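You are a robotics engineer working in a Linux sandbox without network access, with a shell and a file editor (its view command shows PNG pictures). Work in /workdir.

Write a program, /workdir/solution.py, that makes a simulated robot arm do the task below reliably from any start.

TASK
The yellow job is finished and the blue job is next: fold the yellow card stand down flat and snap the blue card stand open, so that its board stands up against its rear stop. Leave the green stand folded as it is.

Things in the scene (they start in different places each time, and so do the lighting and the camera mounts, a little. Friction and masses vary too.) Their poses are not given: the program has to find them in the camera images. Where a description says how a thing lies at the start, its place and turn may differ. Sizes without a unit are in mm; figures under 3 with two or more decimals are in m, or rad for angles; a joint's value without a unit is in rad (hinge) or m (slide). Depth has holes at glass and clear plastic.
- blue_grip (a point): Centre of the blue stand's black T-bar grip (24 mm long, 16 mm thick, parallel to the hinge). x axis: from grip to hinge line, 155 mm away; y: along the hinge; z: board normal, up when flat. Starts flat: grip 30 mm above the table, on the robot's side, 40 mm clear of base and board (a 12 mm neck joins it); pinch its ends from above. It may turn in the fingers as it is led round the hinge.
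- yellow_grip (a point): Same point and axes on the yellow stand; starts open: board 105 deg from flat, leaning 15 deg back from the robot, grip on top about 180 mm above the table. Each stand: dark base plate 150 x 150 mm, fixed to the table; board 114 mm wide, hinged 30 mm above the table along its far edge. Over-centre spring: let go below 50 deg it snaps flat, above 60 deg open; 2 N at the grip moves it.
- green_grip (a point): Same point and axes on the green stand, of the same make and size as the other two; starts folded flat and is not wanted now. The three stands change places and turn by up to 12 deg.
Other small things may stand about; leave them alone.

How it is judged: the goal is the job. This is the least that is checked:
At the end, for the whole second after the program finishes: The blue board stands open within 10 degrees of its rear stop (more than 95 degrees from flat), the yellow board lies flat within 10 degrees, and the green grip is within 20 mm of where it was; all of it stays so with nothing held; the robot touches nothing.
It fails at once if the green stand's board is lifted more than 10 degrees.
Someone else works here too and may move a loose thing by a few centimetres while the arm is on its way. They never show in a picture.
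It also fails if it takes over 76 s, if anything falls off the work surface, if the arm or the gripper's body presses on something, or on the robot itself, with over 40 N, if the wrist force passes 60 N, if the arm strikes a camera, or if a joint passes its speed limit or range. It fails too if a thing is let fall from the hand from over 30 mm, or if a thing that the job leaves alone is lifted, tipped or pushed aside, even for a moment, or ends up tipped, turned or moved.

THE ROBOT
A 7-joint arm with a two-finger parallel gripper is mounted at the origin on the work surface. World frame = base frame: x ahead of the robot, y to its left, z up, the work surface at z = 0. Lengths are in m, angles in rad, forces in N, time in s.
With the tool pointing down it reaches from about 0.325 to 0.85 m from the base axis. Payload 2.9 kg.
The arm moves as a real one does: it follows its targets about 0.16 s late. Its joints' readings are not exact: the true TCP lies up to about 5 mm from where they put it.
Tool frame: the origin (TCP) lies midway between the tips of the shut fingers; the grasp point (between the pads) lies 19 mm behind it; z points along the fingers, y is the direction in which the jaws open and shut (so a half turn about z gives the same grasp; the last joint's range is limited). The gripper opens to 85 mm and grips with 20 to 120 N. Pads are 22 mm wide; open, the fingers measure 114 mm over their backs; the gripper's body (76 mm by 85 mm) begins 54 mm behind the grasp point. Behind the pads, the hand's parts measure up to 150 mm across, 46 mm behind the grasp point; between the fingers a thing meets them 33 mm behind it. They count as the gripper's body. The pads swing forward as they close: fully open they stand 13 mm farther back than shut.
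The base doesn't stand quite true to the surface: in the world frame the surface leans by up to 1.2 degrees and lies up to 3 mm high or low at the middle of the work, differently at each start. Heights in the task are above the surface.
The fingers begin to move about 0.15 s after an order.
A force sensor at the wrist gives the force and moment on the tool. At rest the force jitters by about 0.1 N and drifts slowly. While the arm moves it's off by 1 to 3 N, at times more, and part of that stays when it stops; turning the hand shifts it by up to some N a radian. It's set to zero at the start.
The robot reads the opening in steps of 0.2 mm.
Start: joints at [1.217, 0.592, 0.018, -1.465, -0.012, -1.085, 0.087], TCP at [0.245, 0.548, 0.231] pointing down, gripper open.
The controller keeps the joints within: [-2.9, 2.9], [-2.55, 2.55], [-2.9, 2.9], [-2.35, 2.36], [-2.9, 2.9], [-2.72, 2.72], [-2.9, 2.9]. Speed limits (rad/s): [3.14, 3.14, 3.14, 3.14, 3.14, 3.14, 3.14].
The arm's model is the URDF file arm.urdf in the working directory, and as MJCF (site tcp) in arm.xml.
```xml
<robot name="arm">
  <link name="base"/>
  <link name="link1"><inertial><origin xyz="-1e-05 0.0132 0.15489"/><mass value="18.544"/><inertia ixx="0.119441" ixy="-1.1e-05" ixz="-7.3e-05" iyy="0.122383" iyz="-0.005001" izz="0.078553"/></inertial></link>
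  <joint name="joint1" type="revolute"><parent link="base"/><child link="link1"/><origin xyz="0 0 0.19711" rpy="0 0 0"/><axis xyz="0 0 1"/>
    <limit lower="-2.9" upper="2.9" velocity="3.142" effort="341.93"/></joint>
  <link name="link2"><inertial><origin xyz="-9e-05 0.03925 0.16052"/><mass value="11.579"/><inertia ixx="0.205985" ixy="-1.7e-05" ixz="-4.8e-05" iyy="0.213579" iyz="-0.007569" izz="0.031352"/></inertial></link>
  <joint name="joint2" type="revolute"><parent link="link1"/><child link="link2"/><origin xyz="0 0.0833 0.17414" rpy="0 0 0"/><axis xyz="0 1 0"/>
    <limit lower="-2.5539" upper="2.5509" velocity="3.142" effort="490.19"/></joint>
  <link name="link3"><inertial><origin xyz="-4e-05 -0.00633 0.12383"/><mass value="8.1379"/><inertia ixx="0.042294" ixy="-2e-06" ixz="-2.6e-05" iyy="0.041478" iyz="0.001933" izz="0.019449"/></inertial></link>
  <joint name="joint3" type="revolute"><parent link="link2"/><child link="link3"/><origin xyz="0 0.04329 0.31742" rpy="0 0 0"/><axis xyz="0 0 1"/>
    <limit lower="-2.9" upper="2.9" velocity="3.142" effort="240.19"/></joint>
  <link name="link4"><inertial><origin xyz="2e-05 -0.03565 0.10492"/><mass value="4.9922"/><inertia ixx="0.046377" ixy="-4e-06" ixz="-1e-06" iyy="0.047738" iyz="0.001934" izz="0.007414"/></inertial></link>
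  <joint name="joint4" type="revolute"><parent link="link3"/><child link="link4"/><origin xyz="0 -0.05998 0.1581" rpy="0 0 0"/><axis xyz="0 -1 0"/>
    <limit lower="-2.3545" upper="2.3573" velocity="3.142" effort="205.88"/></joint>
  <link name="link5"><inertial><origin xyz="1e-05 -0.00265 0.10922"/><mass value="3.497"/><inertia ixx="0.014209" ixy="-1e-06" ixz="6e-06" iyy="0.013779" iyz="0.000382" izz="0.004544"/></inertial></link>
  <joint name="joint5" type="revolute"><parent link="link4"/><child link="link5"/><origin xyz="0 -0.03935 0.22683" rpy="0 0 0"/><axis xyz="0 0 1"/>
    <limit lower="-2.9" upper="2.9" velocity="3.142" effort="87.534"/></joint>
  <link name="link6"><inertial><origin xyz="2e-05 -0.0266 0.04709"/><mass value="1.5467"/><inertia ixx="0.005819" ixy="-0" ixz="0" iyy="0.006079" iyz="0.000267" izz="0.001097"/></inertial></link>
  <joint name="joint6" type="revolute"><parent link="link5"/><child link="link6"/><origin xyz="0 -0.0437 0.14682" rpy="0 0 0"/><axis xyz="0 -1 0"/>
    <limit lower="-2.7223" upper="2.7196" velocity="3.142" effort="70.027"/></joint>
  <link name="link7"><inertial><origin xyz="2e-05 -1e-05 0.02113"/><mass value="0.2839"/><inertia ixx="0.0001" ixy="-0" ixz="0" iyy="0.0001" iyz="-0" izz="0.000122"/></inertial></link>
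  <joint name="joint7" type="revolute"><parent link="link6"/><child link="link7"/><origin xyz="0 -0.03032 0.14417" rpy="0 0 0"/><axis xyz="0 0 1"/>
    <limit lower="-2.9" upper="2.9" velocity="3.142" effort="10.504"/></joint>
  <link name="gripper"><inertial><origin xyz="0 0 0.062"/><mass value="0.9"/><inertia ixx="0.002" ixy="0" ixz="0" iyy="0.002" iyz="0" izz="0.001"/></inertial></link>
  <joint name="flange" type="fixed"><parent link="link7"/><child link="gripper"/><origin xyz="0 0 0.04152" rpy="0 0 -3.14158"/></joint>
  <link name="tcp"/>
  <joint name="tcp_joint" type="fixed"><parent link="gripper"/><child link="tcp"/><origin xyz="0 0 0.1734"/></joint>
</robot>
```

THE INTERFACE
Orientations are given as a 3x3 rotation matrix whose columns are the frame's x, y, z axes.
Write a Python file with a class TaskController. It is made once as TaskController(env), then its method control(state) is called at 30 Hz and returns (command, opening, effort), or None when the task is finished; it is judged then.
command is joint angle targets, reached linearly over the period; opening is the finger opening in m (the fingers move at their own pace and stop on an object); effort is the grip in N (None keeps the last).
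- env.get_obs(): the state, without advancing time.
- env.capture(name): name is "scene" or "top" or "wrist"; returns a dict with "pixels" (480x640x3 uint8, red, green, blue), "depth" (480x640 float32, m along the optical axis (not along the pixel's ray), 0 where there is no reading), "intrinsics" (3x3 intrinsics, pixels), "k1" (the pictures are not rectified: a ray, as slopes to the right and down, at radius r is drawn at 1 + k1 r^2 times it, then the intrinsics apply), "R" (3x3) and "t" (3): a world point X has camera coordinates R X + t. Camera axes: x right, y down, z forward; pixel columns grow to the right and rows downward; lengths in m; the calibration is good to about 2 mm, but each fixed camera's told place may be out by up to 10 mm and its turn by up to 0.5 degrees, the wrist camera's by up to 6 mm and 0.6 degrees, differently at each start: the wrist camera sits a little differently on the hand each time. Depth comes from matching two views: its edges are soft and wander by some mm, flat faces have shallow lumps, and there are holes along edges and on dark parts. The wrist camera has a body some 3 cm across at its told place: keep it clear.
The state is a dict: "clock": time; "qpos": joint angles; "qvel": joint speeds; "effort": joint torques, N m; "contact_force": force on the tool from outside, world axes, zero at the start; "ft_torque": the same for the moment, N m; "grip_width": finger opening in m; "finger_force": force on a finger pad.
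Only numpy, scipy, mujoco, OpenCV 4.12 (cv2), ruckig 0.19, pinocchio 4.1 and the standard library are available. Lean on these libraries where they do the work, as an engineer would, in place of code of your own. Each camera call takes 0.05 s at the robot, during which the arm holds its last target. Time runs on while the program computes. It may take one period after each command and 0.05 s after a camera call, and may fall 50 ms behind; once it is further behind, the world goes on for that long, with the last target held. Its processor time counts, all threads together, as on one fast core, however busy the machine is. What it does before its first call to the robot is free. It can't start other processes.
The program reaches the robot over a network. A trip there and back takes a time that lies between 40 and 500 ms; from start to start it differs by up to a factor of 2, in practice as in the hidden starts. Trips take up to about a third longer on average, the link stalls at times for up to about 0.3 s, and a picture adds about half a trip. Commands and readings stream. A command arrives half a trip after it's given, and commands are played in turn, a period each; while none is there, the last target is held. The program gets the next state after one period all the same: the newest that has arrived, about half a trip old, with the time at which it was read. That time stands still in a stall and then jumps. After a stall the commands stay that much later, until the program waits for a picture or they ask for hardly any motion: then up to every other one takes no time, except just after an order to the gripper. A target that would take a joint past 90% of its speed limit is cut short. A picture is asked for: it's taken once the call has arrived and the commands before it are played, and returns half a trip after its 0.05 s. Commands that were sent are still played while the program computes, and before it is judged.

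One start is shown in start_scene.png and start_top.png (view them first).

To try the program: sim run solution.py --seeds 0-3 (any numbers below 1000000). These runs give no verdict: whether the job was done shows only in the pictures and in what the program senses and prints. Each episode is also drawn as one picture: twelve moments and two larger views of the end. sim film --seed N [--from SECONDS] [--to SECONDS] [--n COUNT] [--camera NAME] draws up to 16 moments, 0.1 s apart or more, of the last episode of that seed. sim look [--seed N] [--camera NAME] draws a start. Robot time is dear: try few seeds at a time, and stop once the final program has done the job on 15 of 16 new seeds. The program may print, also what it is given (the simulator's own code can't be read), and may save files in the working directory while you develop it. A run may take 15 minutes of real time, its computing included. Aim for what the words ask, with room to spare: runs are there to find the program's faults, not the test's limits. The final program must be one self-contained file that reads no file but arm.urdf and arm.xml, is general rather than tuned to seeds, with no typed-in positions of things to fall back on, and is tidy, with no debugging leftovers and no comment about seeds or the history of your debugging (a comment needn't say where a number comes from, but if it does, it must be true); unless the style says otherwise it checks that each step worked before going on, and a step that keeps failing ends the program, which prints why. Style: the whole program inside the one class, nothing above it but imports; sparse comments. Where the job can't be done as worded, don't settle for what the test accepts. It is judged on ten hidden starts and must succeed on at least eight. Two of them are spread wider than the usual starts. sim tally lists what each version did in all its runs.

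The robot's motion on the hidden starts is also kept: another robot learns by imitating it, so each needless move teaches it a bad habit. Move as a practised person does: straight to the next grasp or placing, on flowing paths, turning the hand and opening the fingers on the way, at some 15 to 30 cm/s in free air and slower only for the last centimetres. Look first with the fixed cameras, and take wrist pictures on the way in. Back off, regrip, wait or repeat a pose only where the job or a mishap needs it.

View /workdir/start_scene.png

View /workdir/start_top.png

```bash
cd /workdir; ls -la; cat arm.xml; sim --help; sim run --help; nproc
```

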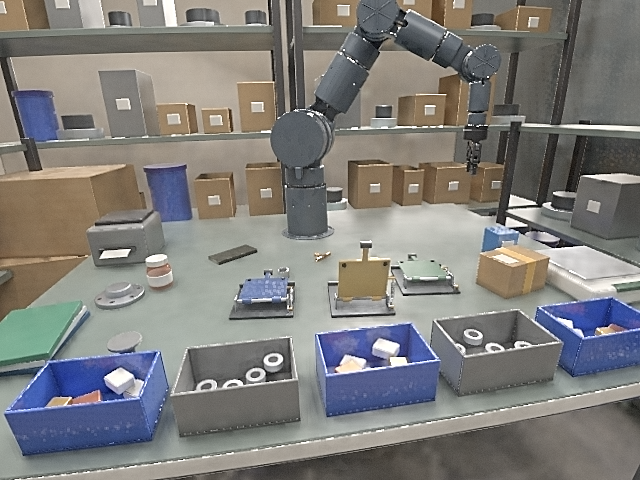

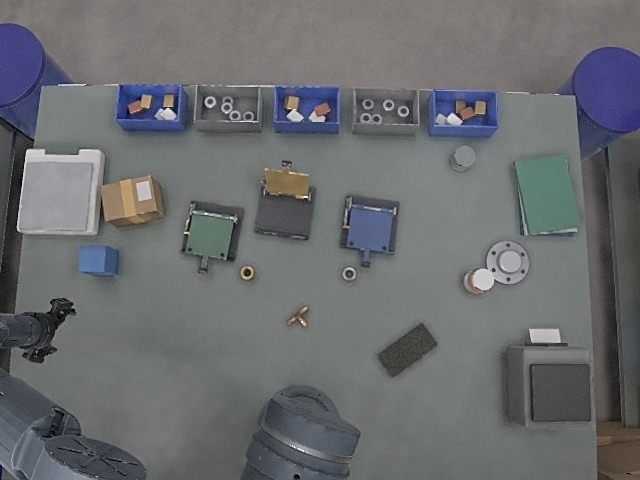

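```text
total 920
drwxr-xr-x  3 agent agent   4096 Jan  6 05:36 .
drwxr-xr-x 23 root  root    4096 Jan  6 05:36 ..
-rw-r--r--  1 agent agent   3506 Jan  1  1970 arm.urdf
-rw-r--r--  1 agent agent   2439 Jan  1  1970 arm.xml
drwxr-xr-x  2 agent agent   4096 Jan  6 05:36 pics
-rw-r--r--  1 agent agent 485833 Jan  1  1970 start_scene.png
-rw-r--r--  1 agent agent 432226 Jan  1  1970 start_top.png
<mujoco model="arm">
  <compiler angle="radian" eulerseq="XYZ"/>
  <worldbody>
    <body name="link1" pos="0 0 0.19711" euler="0 0 0">
      <joint name="joint1" axis="0 0 1" range="-2.9 2.9" armature="8.77"/>
      <inertial pos="-1e-05 0.0132 0.15489" mass="18.544" fullinertia="0.119441 0.122383 0.078553 -1.1e-05 -7.3e-05 -0.005001"/>
      <body name="link2" pos="0 0.0833 0.17414" euler="0 0 0">
        <joint name="joint2" axis="0 1 0" range="-2.5539 2.5509" armature="25.7"/>
        <inertial pos="-9e-05 0.03925 0.16052" mass="11.579" fullinertia="0.205985 0.213579 0.031352 -1.7e-05 -4.8e-05 -0.007569"/>
        <body name="link3" pos="0 0.04329 0.31742" euler="0 0 0">
          <joint name="joint3" axis="0 0 1" range="-2.9 2.9" armature="4.81"/>
          <inertial pos="-4e-05 -0.00633 0.12383" mass="8.1379" fullinertia="0.042294 0.041478 0.019449 -2e-06 -2.6e-05 0.001933"/>
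          <body name="link4" pos="0 -0.05998 0.1581" euler="0 0 0">
            <joint name="joint4" axis="0 -1 0" range="-2.3545 2.3573" armature="4.63"/>
            <inertial pos="2e-05 -0.03565 0.10492" mass="4.9922" fullinertia="0.046377 0.047738 0.007414 -4e-06 -1e-06 0.001934"/>
            <body name="link5" pos="0 -0.03935 0.22683" euler="0 0 0">
              <joint name="joint5" axis="0 0 1" range="-2.9 2.9" armature="0.949"/>
              <inertial pos="1e-05 -0.00265 0.10922" mass="3.497" fullinertia="0.014209 0.013779 0.004544 -1e-06 6e-06 0.000382"/>
              <body name="link6" pos="0 -0.0437 0.14682" euler="0 0 0">
                <joint name="joint6" axis="0 -1 0" range="-2.7223 2.7196" armature="0.903"/>
                <inertial pos="2e-05 -0.0266 0.04709" mass="1.5467" fullinertia="0.005819 0.006079 0.001097 -0 0 0.000267"/>
                <body name="link7" pos="0 -0.03032 0.14417" euler="0 0 0">
                  <joint name="joint7" axis="0 0 1" range="-2.9 2.9" armature="0.0408"/>
                  <inertial pos="2e-05 -1e-05 0.02113" mass="0.2839" fullinertia="0.0001 0.0001 0.000122 -0 0 -0"/>
                  <body name="gripper" pos="0 0 0.04152" euler="0 0 -3.14158">
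                    <inertial pos="0 0 0.062" mass="0.9" diaginertia="0.002 0.002 0.001"/>
                    <site name="tcp" pos="0 0 0.1734"/>
                  </body>
                </body>
              </body>
            </body>
          </body>
        </body>
      </body>
    </body>
  </worldbody>
</mujoco>usage: sim [-h] {run,look,film,tally} ...

positional arguments:
  {run,look,film,tally}

options:
  -h, --help            show this help message and exit
usage: sim run [-h] [--seeds SEEDS] [--film] program

positional arguments:
  program

options:
  -h, --help     show this help message and exit
  --seeds SEEDS
  --film
4
```

```bash
cd /workdir; mkdir -p data; cat > grab.py <<'E'
import numpy as np, pickle, time
class TaskController:
    def __init__(s, env):
        s.env=env
    def control(s, st):
        d={'st':st}
        for n in ('top','scene','wrist'):
            d[n]=s.env.capture(n); print(n, s.env.get_obs()['clock'])
        tag='%.5f'%abs(d['top']['t'][0]+d['top']['t'][1])
        pickle.dump(d,open('/workdir/data/start_%s.pkl'%tag,'wb'))
        print(tag, st)
        for n in ('top','scene','wrist'):
            c=d[n]; print(n,c['intrinsics'],c['k1'],c['R'],-c['R'].T@c['t'])
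        return None
E
sim run grab.py --seeds 0-5; ls data pics; sim look --help; sim film --help
```

```text
seed 0: ran (1.95 s)
  peaks (forces smoothed over 0.04 s; joint_speed as a share of its limit): {'wrist_N': 0.18, 'joint_speed': 0.0}
  printed:
    top 0.15
    scene 0.375
    wrist 0.6083
    0.48838 {'clock': 0.0, 'qpos': array([ 1.21661137,  0.59201164,  0.01998206, -1.47126485, -0.01051214,
           -1.0848819 ,  0.08720891]), 'qvel': array([-0.00631784, -0.00142978, -0.00487311,  0.0006561 , -0.00065795,
            0.00081722,  0.0002316 ]), 'effort': array([-3.78808065e-01, -1.26977967e+02, -7.18214991e+00,  2.25292142e+01,
           -1.77642702e+00, -3.22665486e-02,  4.85793402e-03]), 'contact_force': array([0., 0., 0.]), 'ft_torque': array([-0.00412517, -0.00266831, -0.00620491]), 'finger_force': 0.0, 'grip_width': 0.085405}
    top [[540.32708125   0.         315.2117779 ]
     [  0.         540.32708125 235.88975891]
     [  0.           0.           1.        ]] -0.08525731229858823 [[-0.01013801 -0.99989599 -0.01025833]
     [-0.98202182  0.01188958 -0.18839263]
     [ 0.188495    0.00816398 -0.98204022]] [ 0.25943054 -0.0604158   1.46326363]
    scene [[341.56349464   0.         316.41843938]
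     [  0.         341.56349464 240.70463185]
     [  0.           0.           1.        ]] -0.03919459829213697 [[ 0.1704832   0.98517814  0.01896064]
     [ 0.3747537  -0.04703004 -0.9259308 ]
     [-0.91131506  0.16496122 -0.37721699]] [ 1.28170208 -0.17713926  0.46643583]
    wrist [[486.59277889   0.         319.87088779]
     [  0.         486.59277889 246.8612488 ]
     [  0.           0.           1.        ]] -0.011482054058555007 [[ 0.91305227 -0.40783468 -0.00253578]
     [-0.39065161 -0.87633546  0.2818288 ]
     [-0.11716175 -0.25633382 -0.95946136]] [0.28962072 0.60242314 0.37125538]
seed 1: ran (1.78 s)
  peaks (forces smoothed over 0.04 s; joint_speed as a share of its limit): {'wrist_N': 0.17, 'joint_speed': 0.0}
  printed:
    top 0.1167
    scene 0.2833
    wrist 0.4417
    0.50800 {'clock': 0.0, 'qpos': array([ 1.21686463,  0.59203216,  0.0200292 , -1.46511941, -0.0104676 ,
           -1.0849287 ,  0.08719744]), 'qvel': array([-0.006114  , -0.00070835, -0.00249023,  0.0024174 , -0.00024154,
            0.00072571,  0.00052755]), 'effort': array([-2.05028569e+00, -1.25687466e+02, -7.41782880e+00,  4.00391086e+01,
           -1.82677577e+00,  4.50275189e-02,  4.86089928e-03]), 'contact_force': array([0., 0., 0.]), 'ft_torque': array([ 0.00612307, -0.0140093 ,  0.00414479]), 'finger_force': 0.0, 'grip_width': 0.085405}
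    top [[540.32708125   0.         315.2117779 ]
     [  0.         540.32708125 235.88975891]
     [  0.           0.           1.        ]] -0.08525731229858823 [[-0.01978499 -0.999783   -0.00652041]
     [-0.9835269   0.02063448 -0.17958024]
     [ 0.17967582  0.00286001 -0.98372172]] [ 0.26099987 -0.03042083  1.48265356]
    scene [[341.56349464   0.         316.41843938]
     [  0.         341.56349464 240.70463185]
     [  0.           0.           1.        ]] -0.03919459829213697 [[ 0.20356536  0.97904099  0.00631596]
     [ 0.32560255 -0.06161367 -0.94349708]
     [-0.92333316  0.19411981 -0.33132065]] [ 1.29294952 -0.19172665  0.4103805 ]
    wrist [[486.59277889   0.         319.87088779]
     [  0.         486.59277889 246.8612488 ]
     [  0.           0.           1.        ]] -0.011482054058555007 [[ 0.91309026 -0.40774597 -0.00306789]
     [-0.39115915 -0.87802162  0.27581252]
     [-0.11515512 -0.2506417  -0.96120655]] [0.29036659 0.60479098 0.37378325]
seed 2: ran (2.04 s)
  peaks (forces smoothed over 0.04 s; joint_speed as a share of its limit): {'wrist_N': 0.13, 'joint_speed': 0.0}
  printed:
    top 0.2333
    scene 0.45
    wrist 0.6917
    0.47977 {'clock': 0.0, 'qpos': array([ 1.21657726,  0.59203405,  0.01997611, -1.46511512, -0.01051627,
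           -1.08487048,  0.08720118]), 'qvel': array([-0.00411468, -0.00022616, -0.00254442, -0.00030506, -0.00057473,
            0.00067929,  0.00029064]), 'effort': array([-2.75458835e-02, -1.27322463e+02, -7.26002970e+00,  3.96822540e+01,
           -1.76925407e+00, -2.45301930e-02, -7.00830877e-04]), 'contact_force': array([0., 0., 0.]), 'ft_torque': array([ 0.00154207,  0.0080451 , -0.00438166]), 'finger_force': 0.0, 'grip_width': 0.085405}
    top [[540.32708125   0.         315.2117779 ]
     [  0.         540.32708125 235.88975891]
     [  0.           0.           1.        ]] -0.08525731229858823 [[ 0.01366073 -0.99986292  0.00935564]
     [-0.98014382 -0.0152412  -0.19770127]
     [ 0.19781676 -0.00646913 -0.98021767]] [ 0.24617232 -0.03764503  1.48697421]
    scene [[341.56349464   0.         316.41843938]
     [  0.         341.56349464 240.70463185]
     [  0.           0.           1.        ]] -0.03919459829213697 [[ 0.15320272  0.98818274 -0.00487898]
     [ 0.36818048 -0.06166118 -0.92770741]
     [-0.91704529  0.14033095 -0.37327625]] [ 1.29798078 -0.16876705  0.44777566]
    wrist [[486.59277889   0.         319.87088779]
     [  0.         486.59277889 246.8612488 ]
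     [  0.           0.           1.        ]] -0.011482054058555007 [[ 0.91295671 -0.40804537 -0.00300403]
     [-0.39147228 -0.87790621  0.27573563]
     [-0.1151499  -0.25055871 -0.96122882]] [0.29058184 0.60470049 0.37380792]
seed 3: ran (1.99 s)
  peaks (forces smoothed over 0.04 s; joint_speed as a share of its limit): {'wrist_N': 0.34, 'joint_speed': 0.0}
  printed:
    top 0.1667
    scene 0.375
    wrist 0.625
    0.46889 {'clock': 0.0, 'qpos': array([ 1.21628953,  0.60199022,  0.01985928, -1.46463274, -0.01053342,
           -1.08487705,  0.08720373]), 'qvel': array([-7.24465739e-03, -3.53270688e-03, -7.27424176e-03,  2.52286623e-03,
           -2.20260282e-03, -1.01743953e-03,  7.80754185e-06]), 'effort': array([ 1.68621158e+00, -8.27219385e+01, -6.72045104e+00,  3.91017040e+01,
           -1.70923759e+00, -4.51371320e-02,  5.83083535e-03]), 'contact_force': array([0., 0., 0.]), 'ft_torque': array([-0.00407517, -0.00566522, -0.0086631 ]), 'finger_force': 0.0, 'grip_width': 0.085405}
    top [[540.32708125   0.         315.2117779 ]
     [  0.         540.32708125 235.88975891]
     [  0.           0.           1.        ]] -0.08525731229858823 [[ 0.02335187 -0.99969996 -0.00739484]
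     [-0.98223449 -0.02156498 -0.1864145 ]
     [ 0.1861991   0.01161659 -0.98244336]] [ 0.23449417 -0.04209998  1.48099274]
    scene [[341.56349464   0.         316.41843938]
     [  0.         341.56349464 240.70463185]
     [  0.           0.           1.        ]] -0.03919459829213697 [[ 0.16805776  0.98577656  0.00107596]
     [ 0.38808664 -0.0651586  -0.91931666]
     [-0.90617071  0.15491586 -0.39351713]] [ 1.29105907 -0.17971124  0.46150147]
    wrist [[486.59277889   0.         319.87088779]
     [  0.         486.59277889 246.8612488 ]
     [  0.           0.           1.        ]] -0.011482054058555007 [[ 0.91288654 -0.40820661 -0.00235047]
     [-0.39067081 -0.87531149  0.28496687]
     [-0.11838276 -0.25922415 -0.95853449]] [0.29072271 0.60477811 0.36726351]
seed 4: ran (2.07 s)
  peaks (forces smoothed over 0.04 s; joint_speed as a share of its limit): {'wrist_N': 0.62, 'joint_speed': 0.0}
  printed:
    top 0.2
    scene 0.4833
    wrist 0.7083
    0.45385 {'clock': 0.0, 'qpos': array([ 1.21672995,  0.60205028,  0.02007407, -1.47152277, -0.01044357,
           -1.08491661,  0.08719085]), 'qvel': array([-9.46638845e-03, -4.05027714e-03, -8.40385817e-03,  2.52321764e-03,
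           -2.67358427e-03,  8.95211797e-05,  2.13325630e-04]), 'effort': array([-1.05347998e+00, -8.11915703e+01, -7.25387861e+00,  2.26273535e+01,
           -1.80150272e+00, -1.28909826e-03, -2.08170011e-03]), 'contact_force': array([0., 0., 0.]), 'ft_torque': array([ 0.016091  , -0.01155723,  0.01727989]), 'finger_force': 0.0, 'grip_width': 0.085405}
    top [[540.32708125   0.         315.2117779 ]
     [  0.         540.32708125 235.88975891]
     [  0.           0.           1.        ]] -0.08525731229858823 [[ 0.07993597 -0.99678553  0.00537082]
     [-0.97946544 -0.0795452  -0.18525659]
     [ 0.18508831  0.00954814 -0.98267551]] [ 0.25577832 -0.04049417  1.4862324 ]
    scene [[341.56349464   0.         316.41843938]
     [  0.         341.56349464 240.70463185]
     [  0.           0.           1.        ]] -0.03919459829213697 [[ 0.1682492   0.98561939 -0.01570406]
     [ 0.33025678 -0.07137231 -0.94118885]
     [-0.92877482  0.1531679  -0.33751582]] [ 1.30251767 -0.15163487  0.44604272]
    wrist [[486.59277889   0.         319.87088779]
     [  0.         486.59277889 246.8612488 ]
     [  0.           0.           1.        ]] -0.011482054058555007 [[ 0.91303175 -0.40788441 -0.00182809]
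     [-0.38972225 -0.87368165  0.29119914]
     [-0.12037276 -0.26516161 -0.95666071]] [0.28963484 0.60236417 0.36476383]
seed 5: ran (2.0 s)
  peaks (forces smoothed over 0.04 s; joint_speed as a share of its limit): {'wrist_N': 0.69, 'joint_speed': 0.0}
  printed:
    top 0.1167
    scene 0.4833
    wrist 0.65
    0.48172 {'clock': 0.0, 'qpos': array([ 1.21657052,  0.60225797,  0.02009864, -1.47143938, -0.01046578,
           -1.08486311,  0.08718943]), 'qvel': array([-0.00979364, -0.0044643 , -0.00747101,  0.00272711, -0.00241188,
           -0.00193477, -0.00069387]), 'effort': array([-1.19631115e-01, -8.29129591e+01, -7.40966421e+00,  2.22667310e+01,
           -1.76822988e+00, -1.73916169e-01,  7.03765476e-03]), 'contact_force': array([0., 0., 0.]), 'ft_torque': array([-0.00135987,  0.00363995,  0.00583488]), 'finger_force': 0.0, 'grip_width': 0.085405}
    top [[540.32708125   0.         315.2117779 ]
     [  0.         540.32708125 235.88975891]
     [  0.           0.           1.        ]] -0.08525731229858823 [[-1.87057532e-02 -9.99818728e-01 -3.55057584e-03]
     [-9.82373705e-01  1.90397400e-02 -1.85955350e-01]
     [ 1.85989243e-01  9.55746776e-06 -9.82551780e-01]] [ 0.24904314 -0.04674793  1.46831597]
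    scene [[341.56349464   0.         316.41843938]
     [  0.         341.56349464 240.70463185]
     [  0.           0.           1.        ]] -0.03919459829213697 [[ 0.17164914  0.98454037  0.03488321]
     [ 0.35583276 -0.02894136 -0.93410141]
     [-0.91865098  0.17275029 -0.35529947]] [ 1.28993712 -0.18930844  0.44605017]
    wrist [[486.59277889   0.         319.87088779]
     [  0.         486.59277889 246.8612488 ]
     [  0.           0.           1.        ]] -0.011482054058555007 [[ 0.9129833  -0.40799282 -0.00182981]
     [-0.38981019 -0.8736018   0.29132097]
     [-0.12045539 -0.2652579  -0.95662362]] [0.28971723 0.6023662  0.36462096]
6 run
data:
start_0.45385.pkl
start_0.46889.pkl
start_0.47977.pkl
start_0.48172.pkl
start_0.48838.pkl
start_0.50800.pkl

pics:
usage: sim look [-h] [--seed SEED] [--camera CAMERA]

options:
  -h, --help       show this help message and exit
  --seed SEED
  --camera CAMERA
usage: sim film [-h] [--seed SEED] [--from START] [--to STOP] [--n N]
                [--camera CAMERA]

options:
  -h, --help       show this help message and exit
  --seed SEED
  --from START
  --to STOP
  --n N
  --camera CAMERA
```

```bash
cd /workdir; cat > v.py <<'E'
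import pickle,glob,cv2,numpy as np
fs=sorted(glob.glob('data/start_*.pkl'))
def cloud(c):
    K=c['intrinsics'];v,u=np.mgrid[:480,:640]
    xd=(u-K[0,2])/K[0,0];yd=(v-K[1,2])/K[1,1];x,y=xd,yd
    for _ in range(5):
        f=1+c['k1']*(x*x+y*y);x,y=xd/f,yd/f
    P=np.stack([x,y,np.ones_like(x)],-1)*c['depth'][...,None]
    return (P-c['t'])@c['R']
if __name__=='__main__':
  rows=[];rows2=[]
  for f in fs:
    d=pickle.load(open(f,'rb'))
    for n,sl,rr in(('top',np.s_[140:300,150:450],rows),('scene',np.s_[210:370,190:490],rows2)):
        c=d[n];P=cloud(c)
        z=cv2.applyColorMap(np.clip((P[...,2]+.02)/(.1 if n=='top' else .22)*255,0,255).astype('u1'),cv2.COLORMAP_TURBO);z[c['depth']==0]=0
        rr.append(cv2.resize(np.hstack([c['pixels'][...,::-1][sl],z[sl]]),None,fx=3,fy=3,interpolation=cv2.INTER_CUBIC))
  cv2.imwrite('a.png',np.vstack(rows[:3]));cv2.imwrite('b.png',np.vstack(rows2[:3]));cv2.imwrite('c.png',np.vstack(rows[3:]))
E
python3 v.py
```

View /workdir/a.png

View /workdir/b.png

View /workdir/c.png

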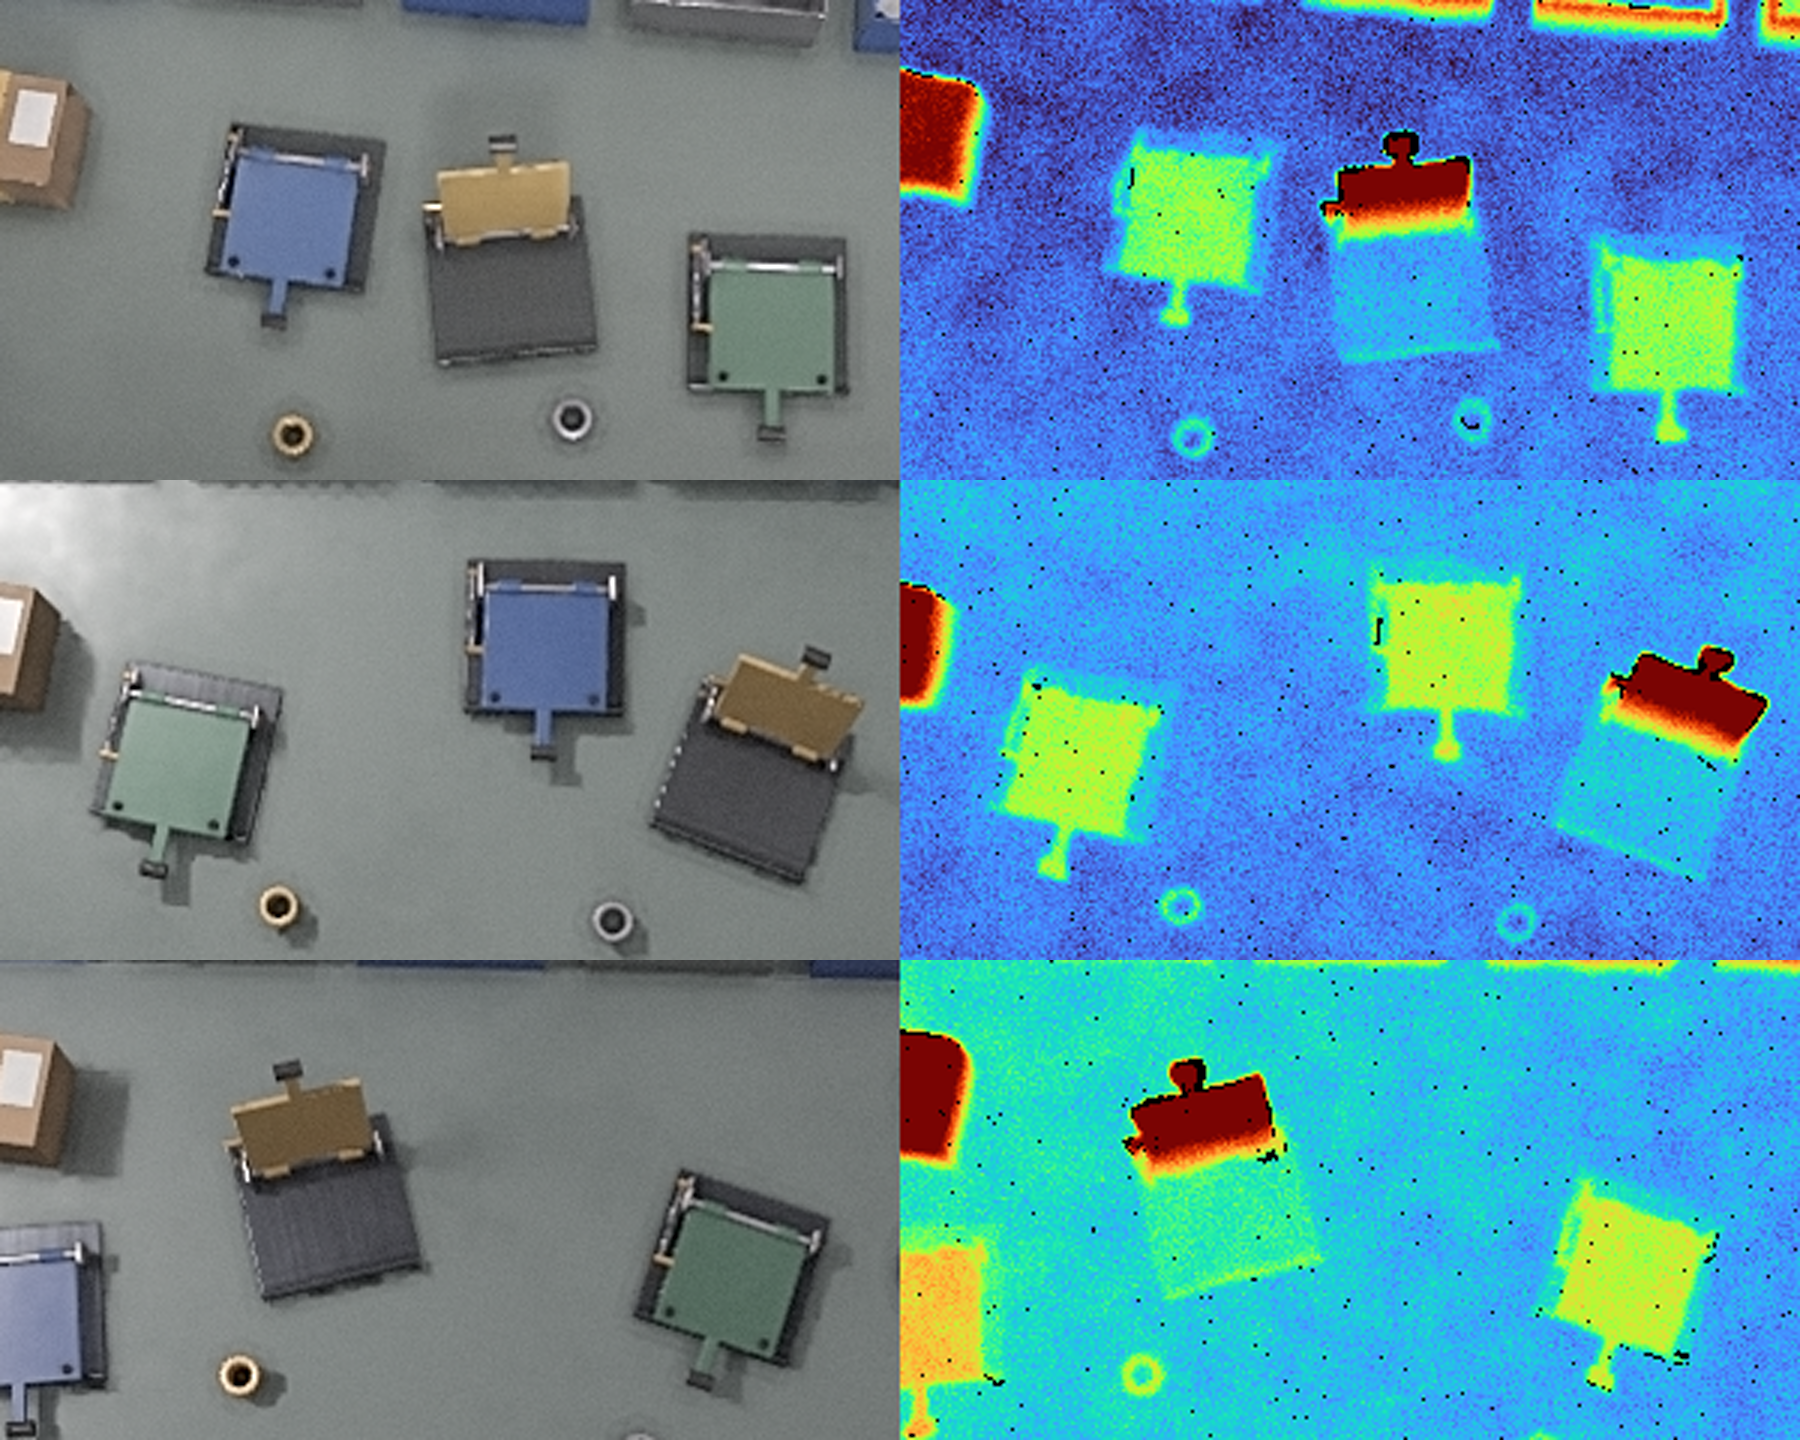

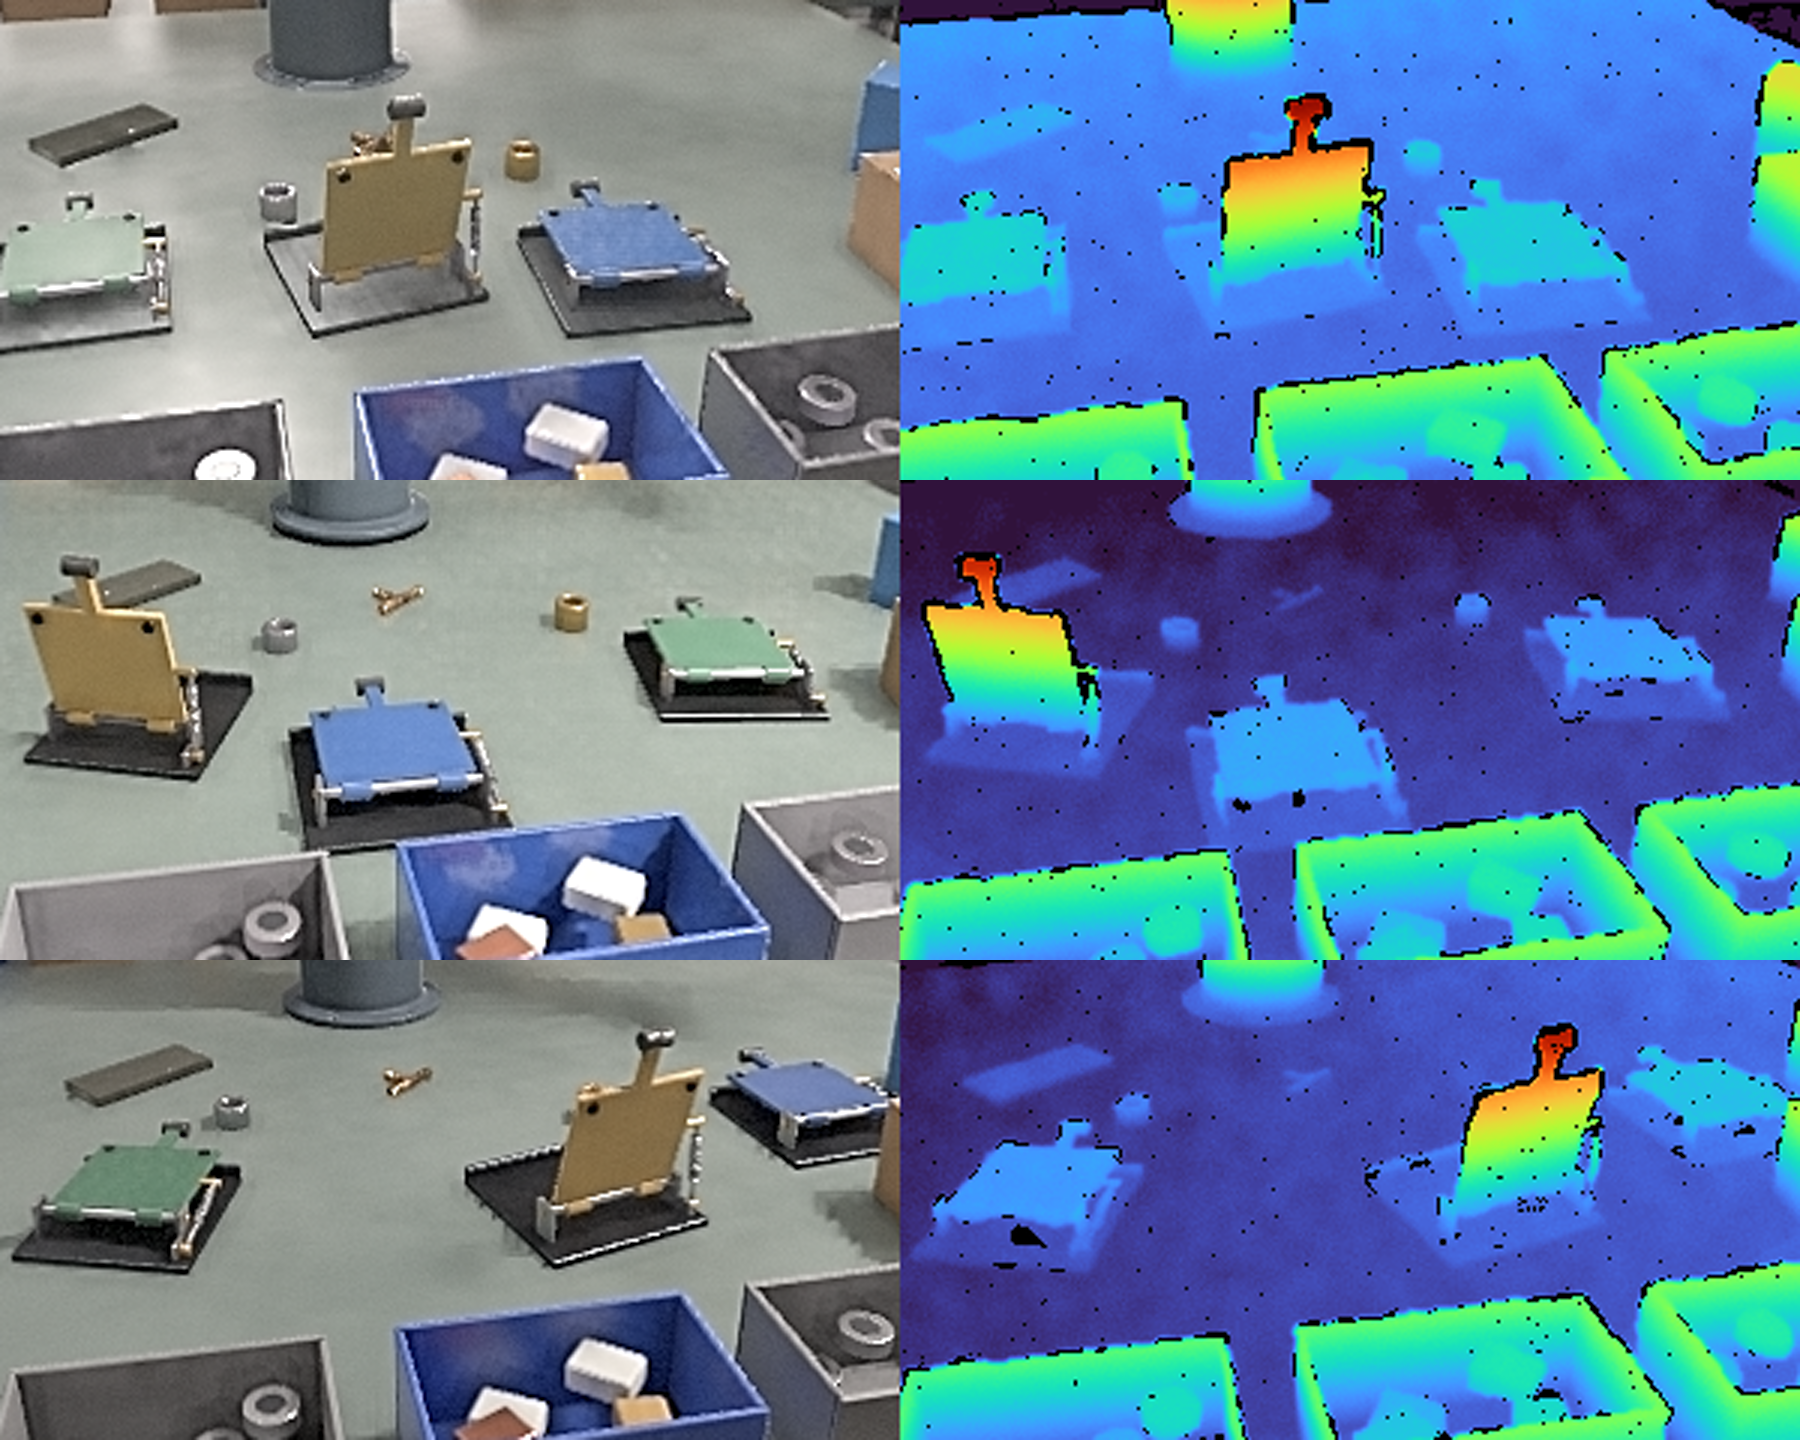

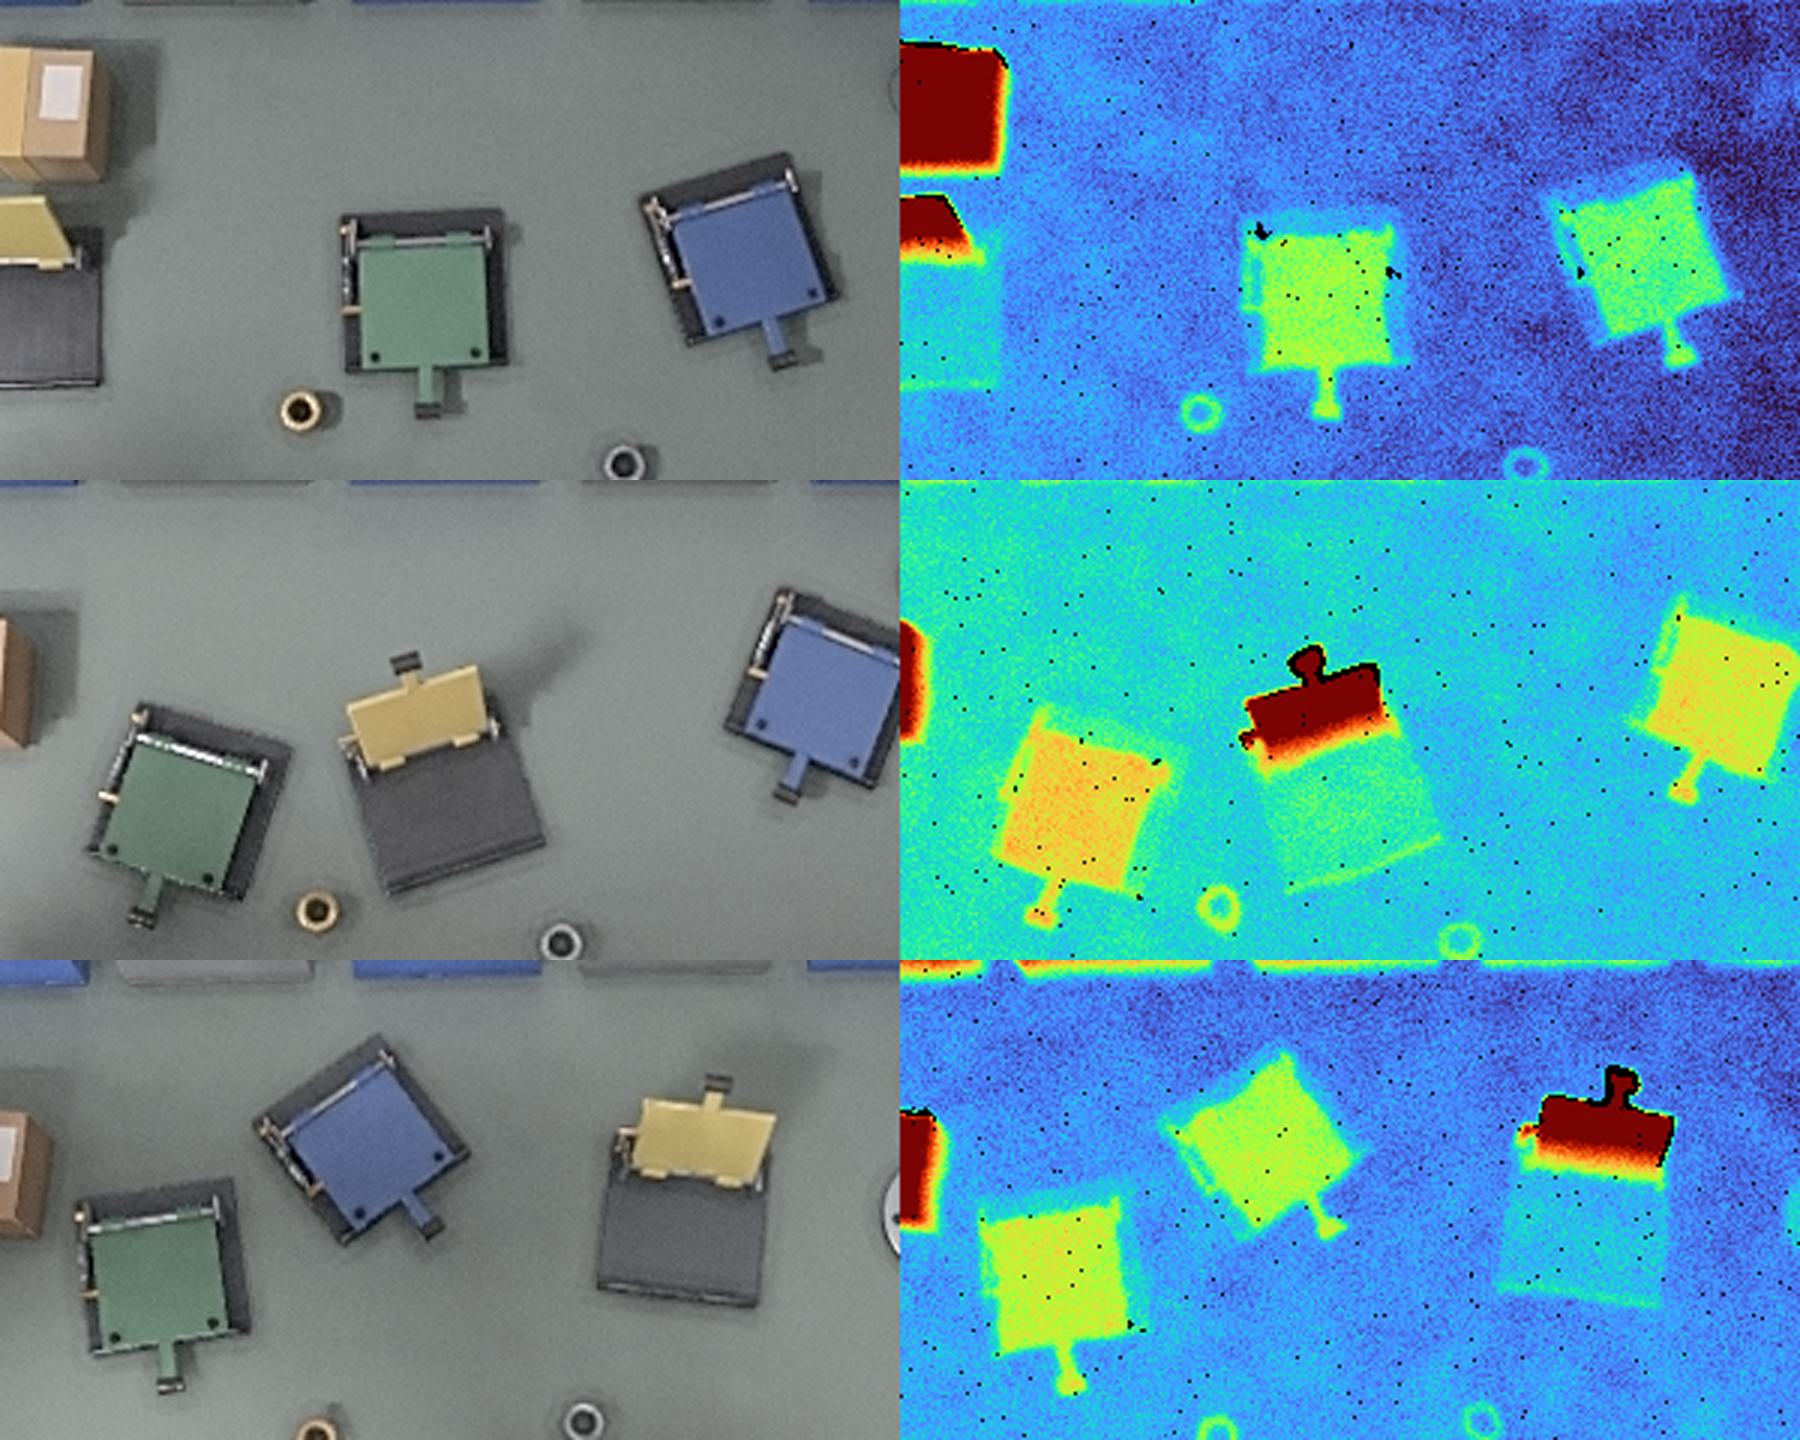

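```bash
cd /workdir; cat > t1.py <<'E'
from v import *
import mujoco
np.set_printoptions(precision=4,suppress=True,linewidth=150)
m=mujoco.MjModel.from_xml_path('arm.xml');D=mujoco.MjData(m)
ims=[]
for f in fs:
    d=pickle.load(open(f,'rb'));c=d['top'];P=cloud(c)
    D.qpos[:]=d['st']['qpos'];mujoco.mj_kinematics(m,D);R=D.site_xmat[0].reshape(3,3);w=d['wrist']
    print(f,R.T@(-w['R'].T@w['t']-D.site_xpos[0]),(R.T@w['R'].T).ravel())
    ok=(c['depth']>0)&(abs(P[...,2])<.03)&(P[...,0]>.25)&(P[...,0]<.85)&(abs(P[...,1])<.55)
    Q=P[ok];k=np.ones(len(Q),bool)
    for t in(.01,.006,.004,.004):
        A=np.c_[Q[:,:2],np.ones(len(Q))];co=np.linalg.lstsq(A[k],Q[k,2],rcond=None)[0];k=abs(A@co-Q[:,2])<t
    h=P[...,2]-P[...,:2]@co[:2]-co[2];print(' plane',co)
    hsv=cv2.cvtColor(c['pixels'],cv2.COLOR_RGB2HSV)
    for n,lo,hi in(('b',(98,50,40),(128,255,255)),('y',(12,60,40),(34,255,255))):
        N,L,S,_=cv2.connectedComponentsWithStats(cv2.inRange(hsv,lo,hi))
        for i in range(1,N):
            k=(L==i)&(c['depth']>0)
            if k.sum()<300 or np.median(h[k])<0:continue
            Q=P[k];u,s,vt=np.linalg.svd(Q-Q.mean(0),full_matrices=False)
            if Q.mean(0)[0]<.8:print('  ',n,k.sum(),Q.mean(0),np.percentile(h[k],[5,50,95]),s/len(Q)**.5*12**.5,vt[2],np.percentile(hsv[k],[10,50,90],axis=0).T.ravel())
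    ims.append(w['pixels'][...,::-1])
print(R)
z=cv2.applyColorMap(np.clip((w['depth']-.08)/.1*255,0,255).astype('u1'),cv2.COLORMAP_TURBO);z[w['depth']==0]=0
cv2.imwrite('a.png',np.vstack([np.hstack(ims[:2]),np.hstack([ims[-1],z])]))
E
python3 t1.py
```

View /workdir/a.png

```text
data/start_0.45385.pkl [ 0.0706  0.0194 -0.1432] [-0.0004 -0.9614 -0.275   1.     -0.0001 -0.0012  0.0011 -0.275   0.9614]
 plane [-0.014  -0.0036  0.001 ]
   b 1903 [0.577  0.1685 0.0232] [0.0134 0.0326 0.0391] [0.1285 0.1184 0.025 ] [-0.0186 -0.0238  0.9995] [110.  111.  111.   67.   90.   94.   92.2 160.  165. ]
   b 1164 [0.444  0.5223 0.0662] [0.0083 0.0907 0.1033] [0.1171 0.0861 0.0794] [-0.8886  0.4428  0.1197] [106.  108.  108.   69.  107.  116.   92.  154.  171.7]
   y 1943 [0.6264 0.4464 0.0695] [0.0308 0.0876 0.0943] [0.149  0.1111 0.0611] [-0.2157 -0.156   0.9639] [ 13.   14.   18.   65.2  80.  102.  112.  157.  203. ]
   y 1013 [ 0.602  -0.0278  0.0753] [0.0245 0.0843 0.1336] [0.1278 0.1149 0.0266] [-0.9472 -0.1904  0.2579] [ 18.   19.   19.   69.2 107.  110.  144.  165.  180. ]
data/start_0.46889.pkl [ 0.0705  0.0191 -0.1429] [-0.0001 -0.9613 -0.2754  1.      0.0002 -0.0012  0.0012 -0.2754  0.9613]
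 plane [ 0.0187 -0.001  -0.0113]
   b 1962 [ 0.619  -0.0683  0.0295] [0.0103 0.0314 0.0379] [0.129  0.1204 0.0277] [-0.0539  0.0234  0.9983] [111. 111. 112.  74. 105. 110.  87. 150. 157.]
   b 1160 [0.3972 0.5506 0.0729] [0.0165 0.0943 0.1031] [0.106  0.0875 0.0778] [-0.9808 -0.1025  0.1657] [105. 107. 108.  73. 103. 116.  74. 179. 198.]
   y 1818 [0.6052 0.4676 0.078 ] [0.0293 0.0882 0.0947] [0.16   0.1022 0.0657] [-0.082  -0.2087  0.9745] [ 14.  15.  18.  65.  73.  86.  71. 183. 231.]
   y 1005 [ 0.5584 -0.2799  0.085 ] [0.0296 0.0874 0.1346] [0.1254 0.1132 0.0115] [-0.9092  0.3332  0.2499] [ 17.   18.   18.   73.4 111.  118.  103.4 112.  131. ]
data/start_0.47977.pkl [ 0.0706  0.0193 -0.143 ] [-0.0004 -0.9614 -0.2753  1.     -0.     -0.0012  0.0012 -0.2753  0.9614]
 plane [0.0068 0.0153 0.0034]
   b 916 [0.4626 0.3558 0.0421] [0.013  0.0316 0.0378] [0.1148 0.0602 0.0211] [-0.0438 -0.2246  0.9735] [113.  114.  115.   51.   56.   71.5  70.  167.  172. ]
   b 726 [0.4388 0.5218 0.0783] [0.004  0.0728 0.1027] [0.1213 0.0785 0.0447] [ 0.4351  0.8976 -0.0714] [107. 109. 111.  51.  76. 125.  69.  95. 225.]
   y 1884 [0.6579 0.4228 0.0934] [0.0283 0.088  0.0948] [0.1519 0.1059 0.0632] [-0.2292 -0.1826  0.9561] [ 13.   14.   17.   65.   76.   92.7  73.  185.  220. ]
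   y 1024 [0.633  0.1262 0.0958] [0.0324 0.0881 0.1352] [0.1247 0.1129 0.0139] [-0.9387 -0.2316  0.2552] [ 16.  17.  18.  75. 111. 118.  94. 103. 111.]
data/start_0.48172.pkl [ 0.0706  0.0194 -0.1431] [-0.0004 -0.9614 -0.275   1.     -0.0001 -0.0012  0.0011 -0.275   0.9614]
 plane [-0.0002  0.0177 -0.0058]
   b 2027 [ 0.5422 -0.2784  0.019 ] [0.0116 0.0314 0.0378] [0.1331 0.1198 0.0251] [-0.0374 -0.0341  0.9987] [111. 111. 112.  76. 107. 113.  81. 145. 151.]
   b 1085 [0.3876 0.5291 0.0799] [0.0081 0.0943 0.1034] [0.1171 0.0763 0.0699] [-0.8537  0.486  -0.187 ] [107. 108. 109.  72.  90. 118.  81. 205. 212.]
   b 400 [0.2444 0.5191 0.4691] [0.4102 0.4686 0.5136] [0.1103 0.0318 0.0079] [0.0514 0.9985 0.0188] [104. 105. 108.  51.  55.  62.  42.  46.  51.]
   y 1880 [0.6768 0.3806 0.0819] [0.0333 0.0877 0.0944] [0.1465 0.1064 0.0551] [-0.2003 -0.1769  0.9636] [ 15.  16.  18.  66.  77.  97.  93. 190. 213.]
   y 977 [0.5712 0.3927 0.0895] [0.0308 0.0921 0.1366] [0.1278 0.1145 0.0319] [-0.9774 -0.0446  0.2067] [ 22.   23.   23.   70.  102.  105.  147.2 181.  190. ]
data/start_0.48838.pkl [ 0.0705  0.0192 -0.1429] [-0.0002 -0.9613 -0.2755  1.      0.0001 -0.0012  0.0012 -0.2755  0.9613]
 plane [-0.002   0.0126  0.0099]
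   b 2049 [ 0.5918 -0.3459  0.0344] [0.0106 0.0322 0.0387] [0.1315 0.121  0.0271] [-0.0315 -0.0391  0.9987] [111.  111.  112.   72.   98.  102.   83.8 166.  170. ]
   b 1098 [0.415  0.5158 0.0924] [0.0059 0.0948 0.104 ] [0.115  0.0859 0.0704] [-0.9527  0.2797  0.119 ] [106. 108. 108.  77. 104. 111.  95. 217. 227.]
   y 2024 [0.6032 0.4457 0.0926] [0.0262 0.0874 0.0936] [0.154  0.1077 0.061 ] [-0.068  -0.2726  0.9597] [ 12.  13.  18.  67.  79.  97. 103. 217. 235.]
   y 1047 [0.5678 0.018  0.0901] [0.0182 0.0817 0.1351] [0.1363 0.1167 0.0242] [-0.9272 -0.3045  0.2183] [ 21.   21.   21.   70.  104.  108.  155.6 183.  194. ]
data/start_0.50800.pkl [ 0.0706  0.0193 -0.143 ] [-0.0004 -0.9614 -0.2753  1.     -0.     -0.0012  0.0012 -0.2753  0.9614]
 plane [-0.0172  0.0058  0.008 ]
   b 1933 [0.6227 0.0869 0.0285] [0.0148 0.0322 0.0383] [0.1294 0.1197 0.023 ] [-0.0071 -0.0317  0.9995] [111. 111. 111.  71.  96. 101.  82. 139. 151.]
   b 1239 [0.4113 0.5748 0.0802] [0.0144 0.0927 0.1043] [0.1091 0.0831 0.0825] [-0.6529 -0.6727  0.348 ] [106. 107. 108.  75. 105. 116. 103. 168. 187.]
   y 1069 [ 0.6112 -0.2087  0.0777] [0.0194 0.0835 0.1328] [0.1296 0.1163 0.0345] [-0.9652  0.1238  0.2305] [ 22.   23.   23.   70.  104.  107.  156.8 183.  199. ]
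   y 2046 [0.5979 0.461  0.0749] [0.0173 0.0861 0.0932] [0.154  0.1106 0.075 ] [-0.2576 -0.193   0.9468] [ 13.  13.  18.  69.  85. 103.  96. 164. 186.]
[[ 0.4074  0.9132 -0.0019]
 [ 0.9132 -0.4074  0.0003]
 [-0.0005 -0.0019 -1.    ]]
```

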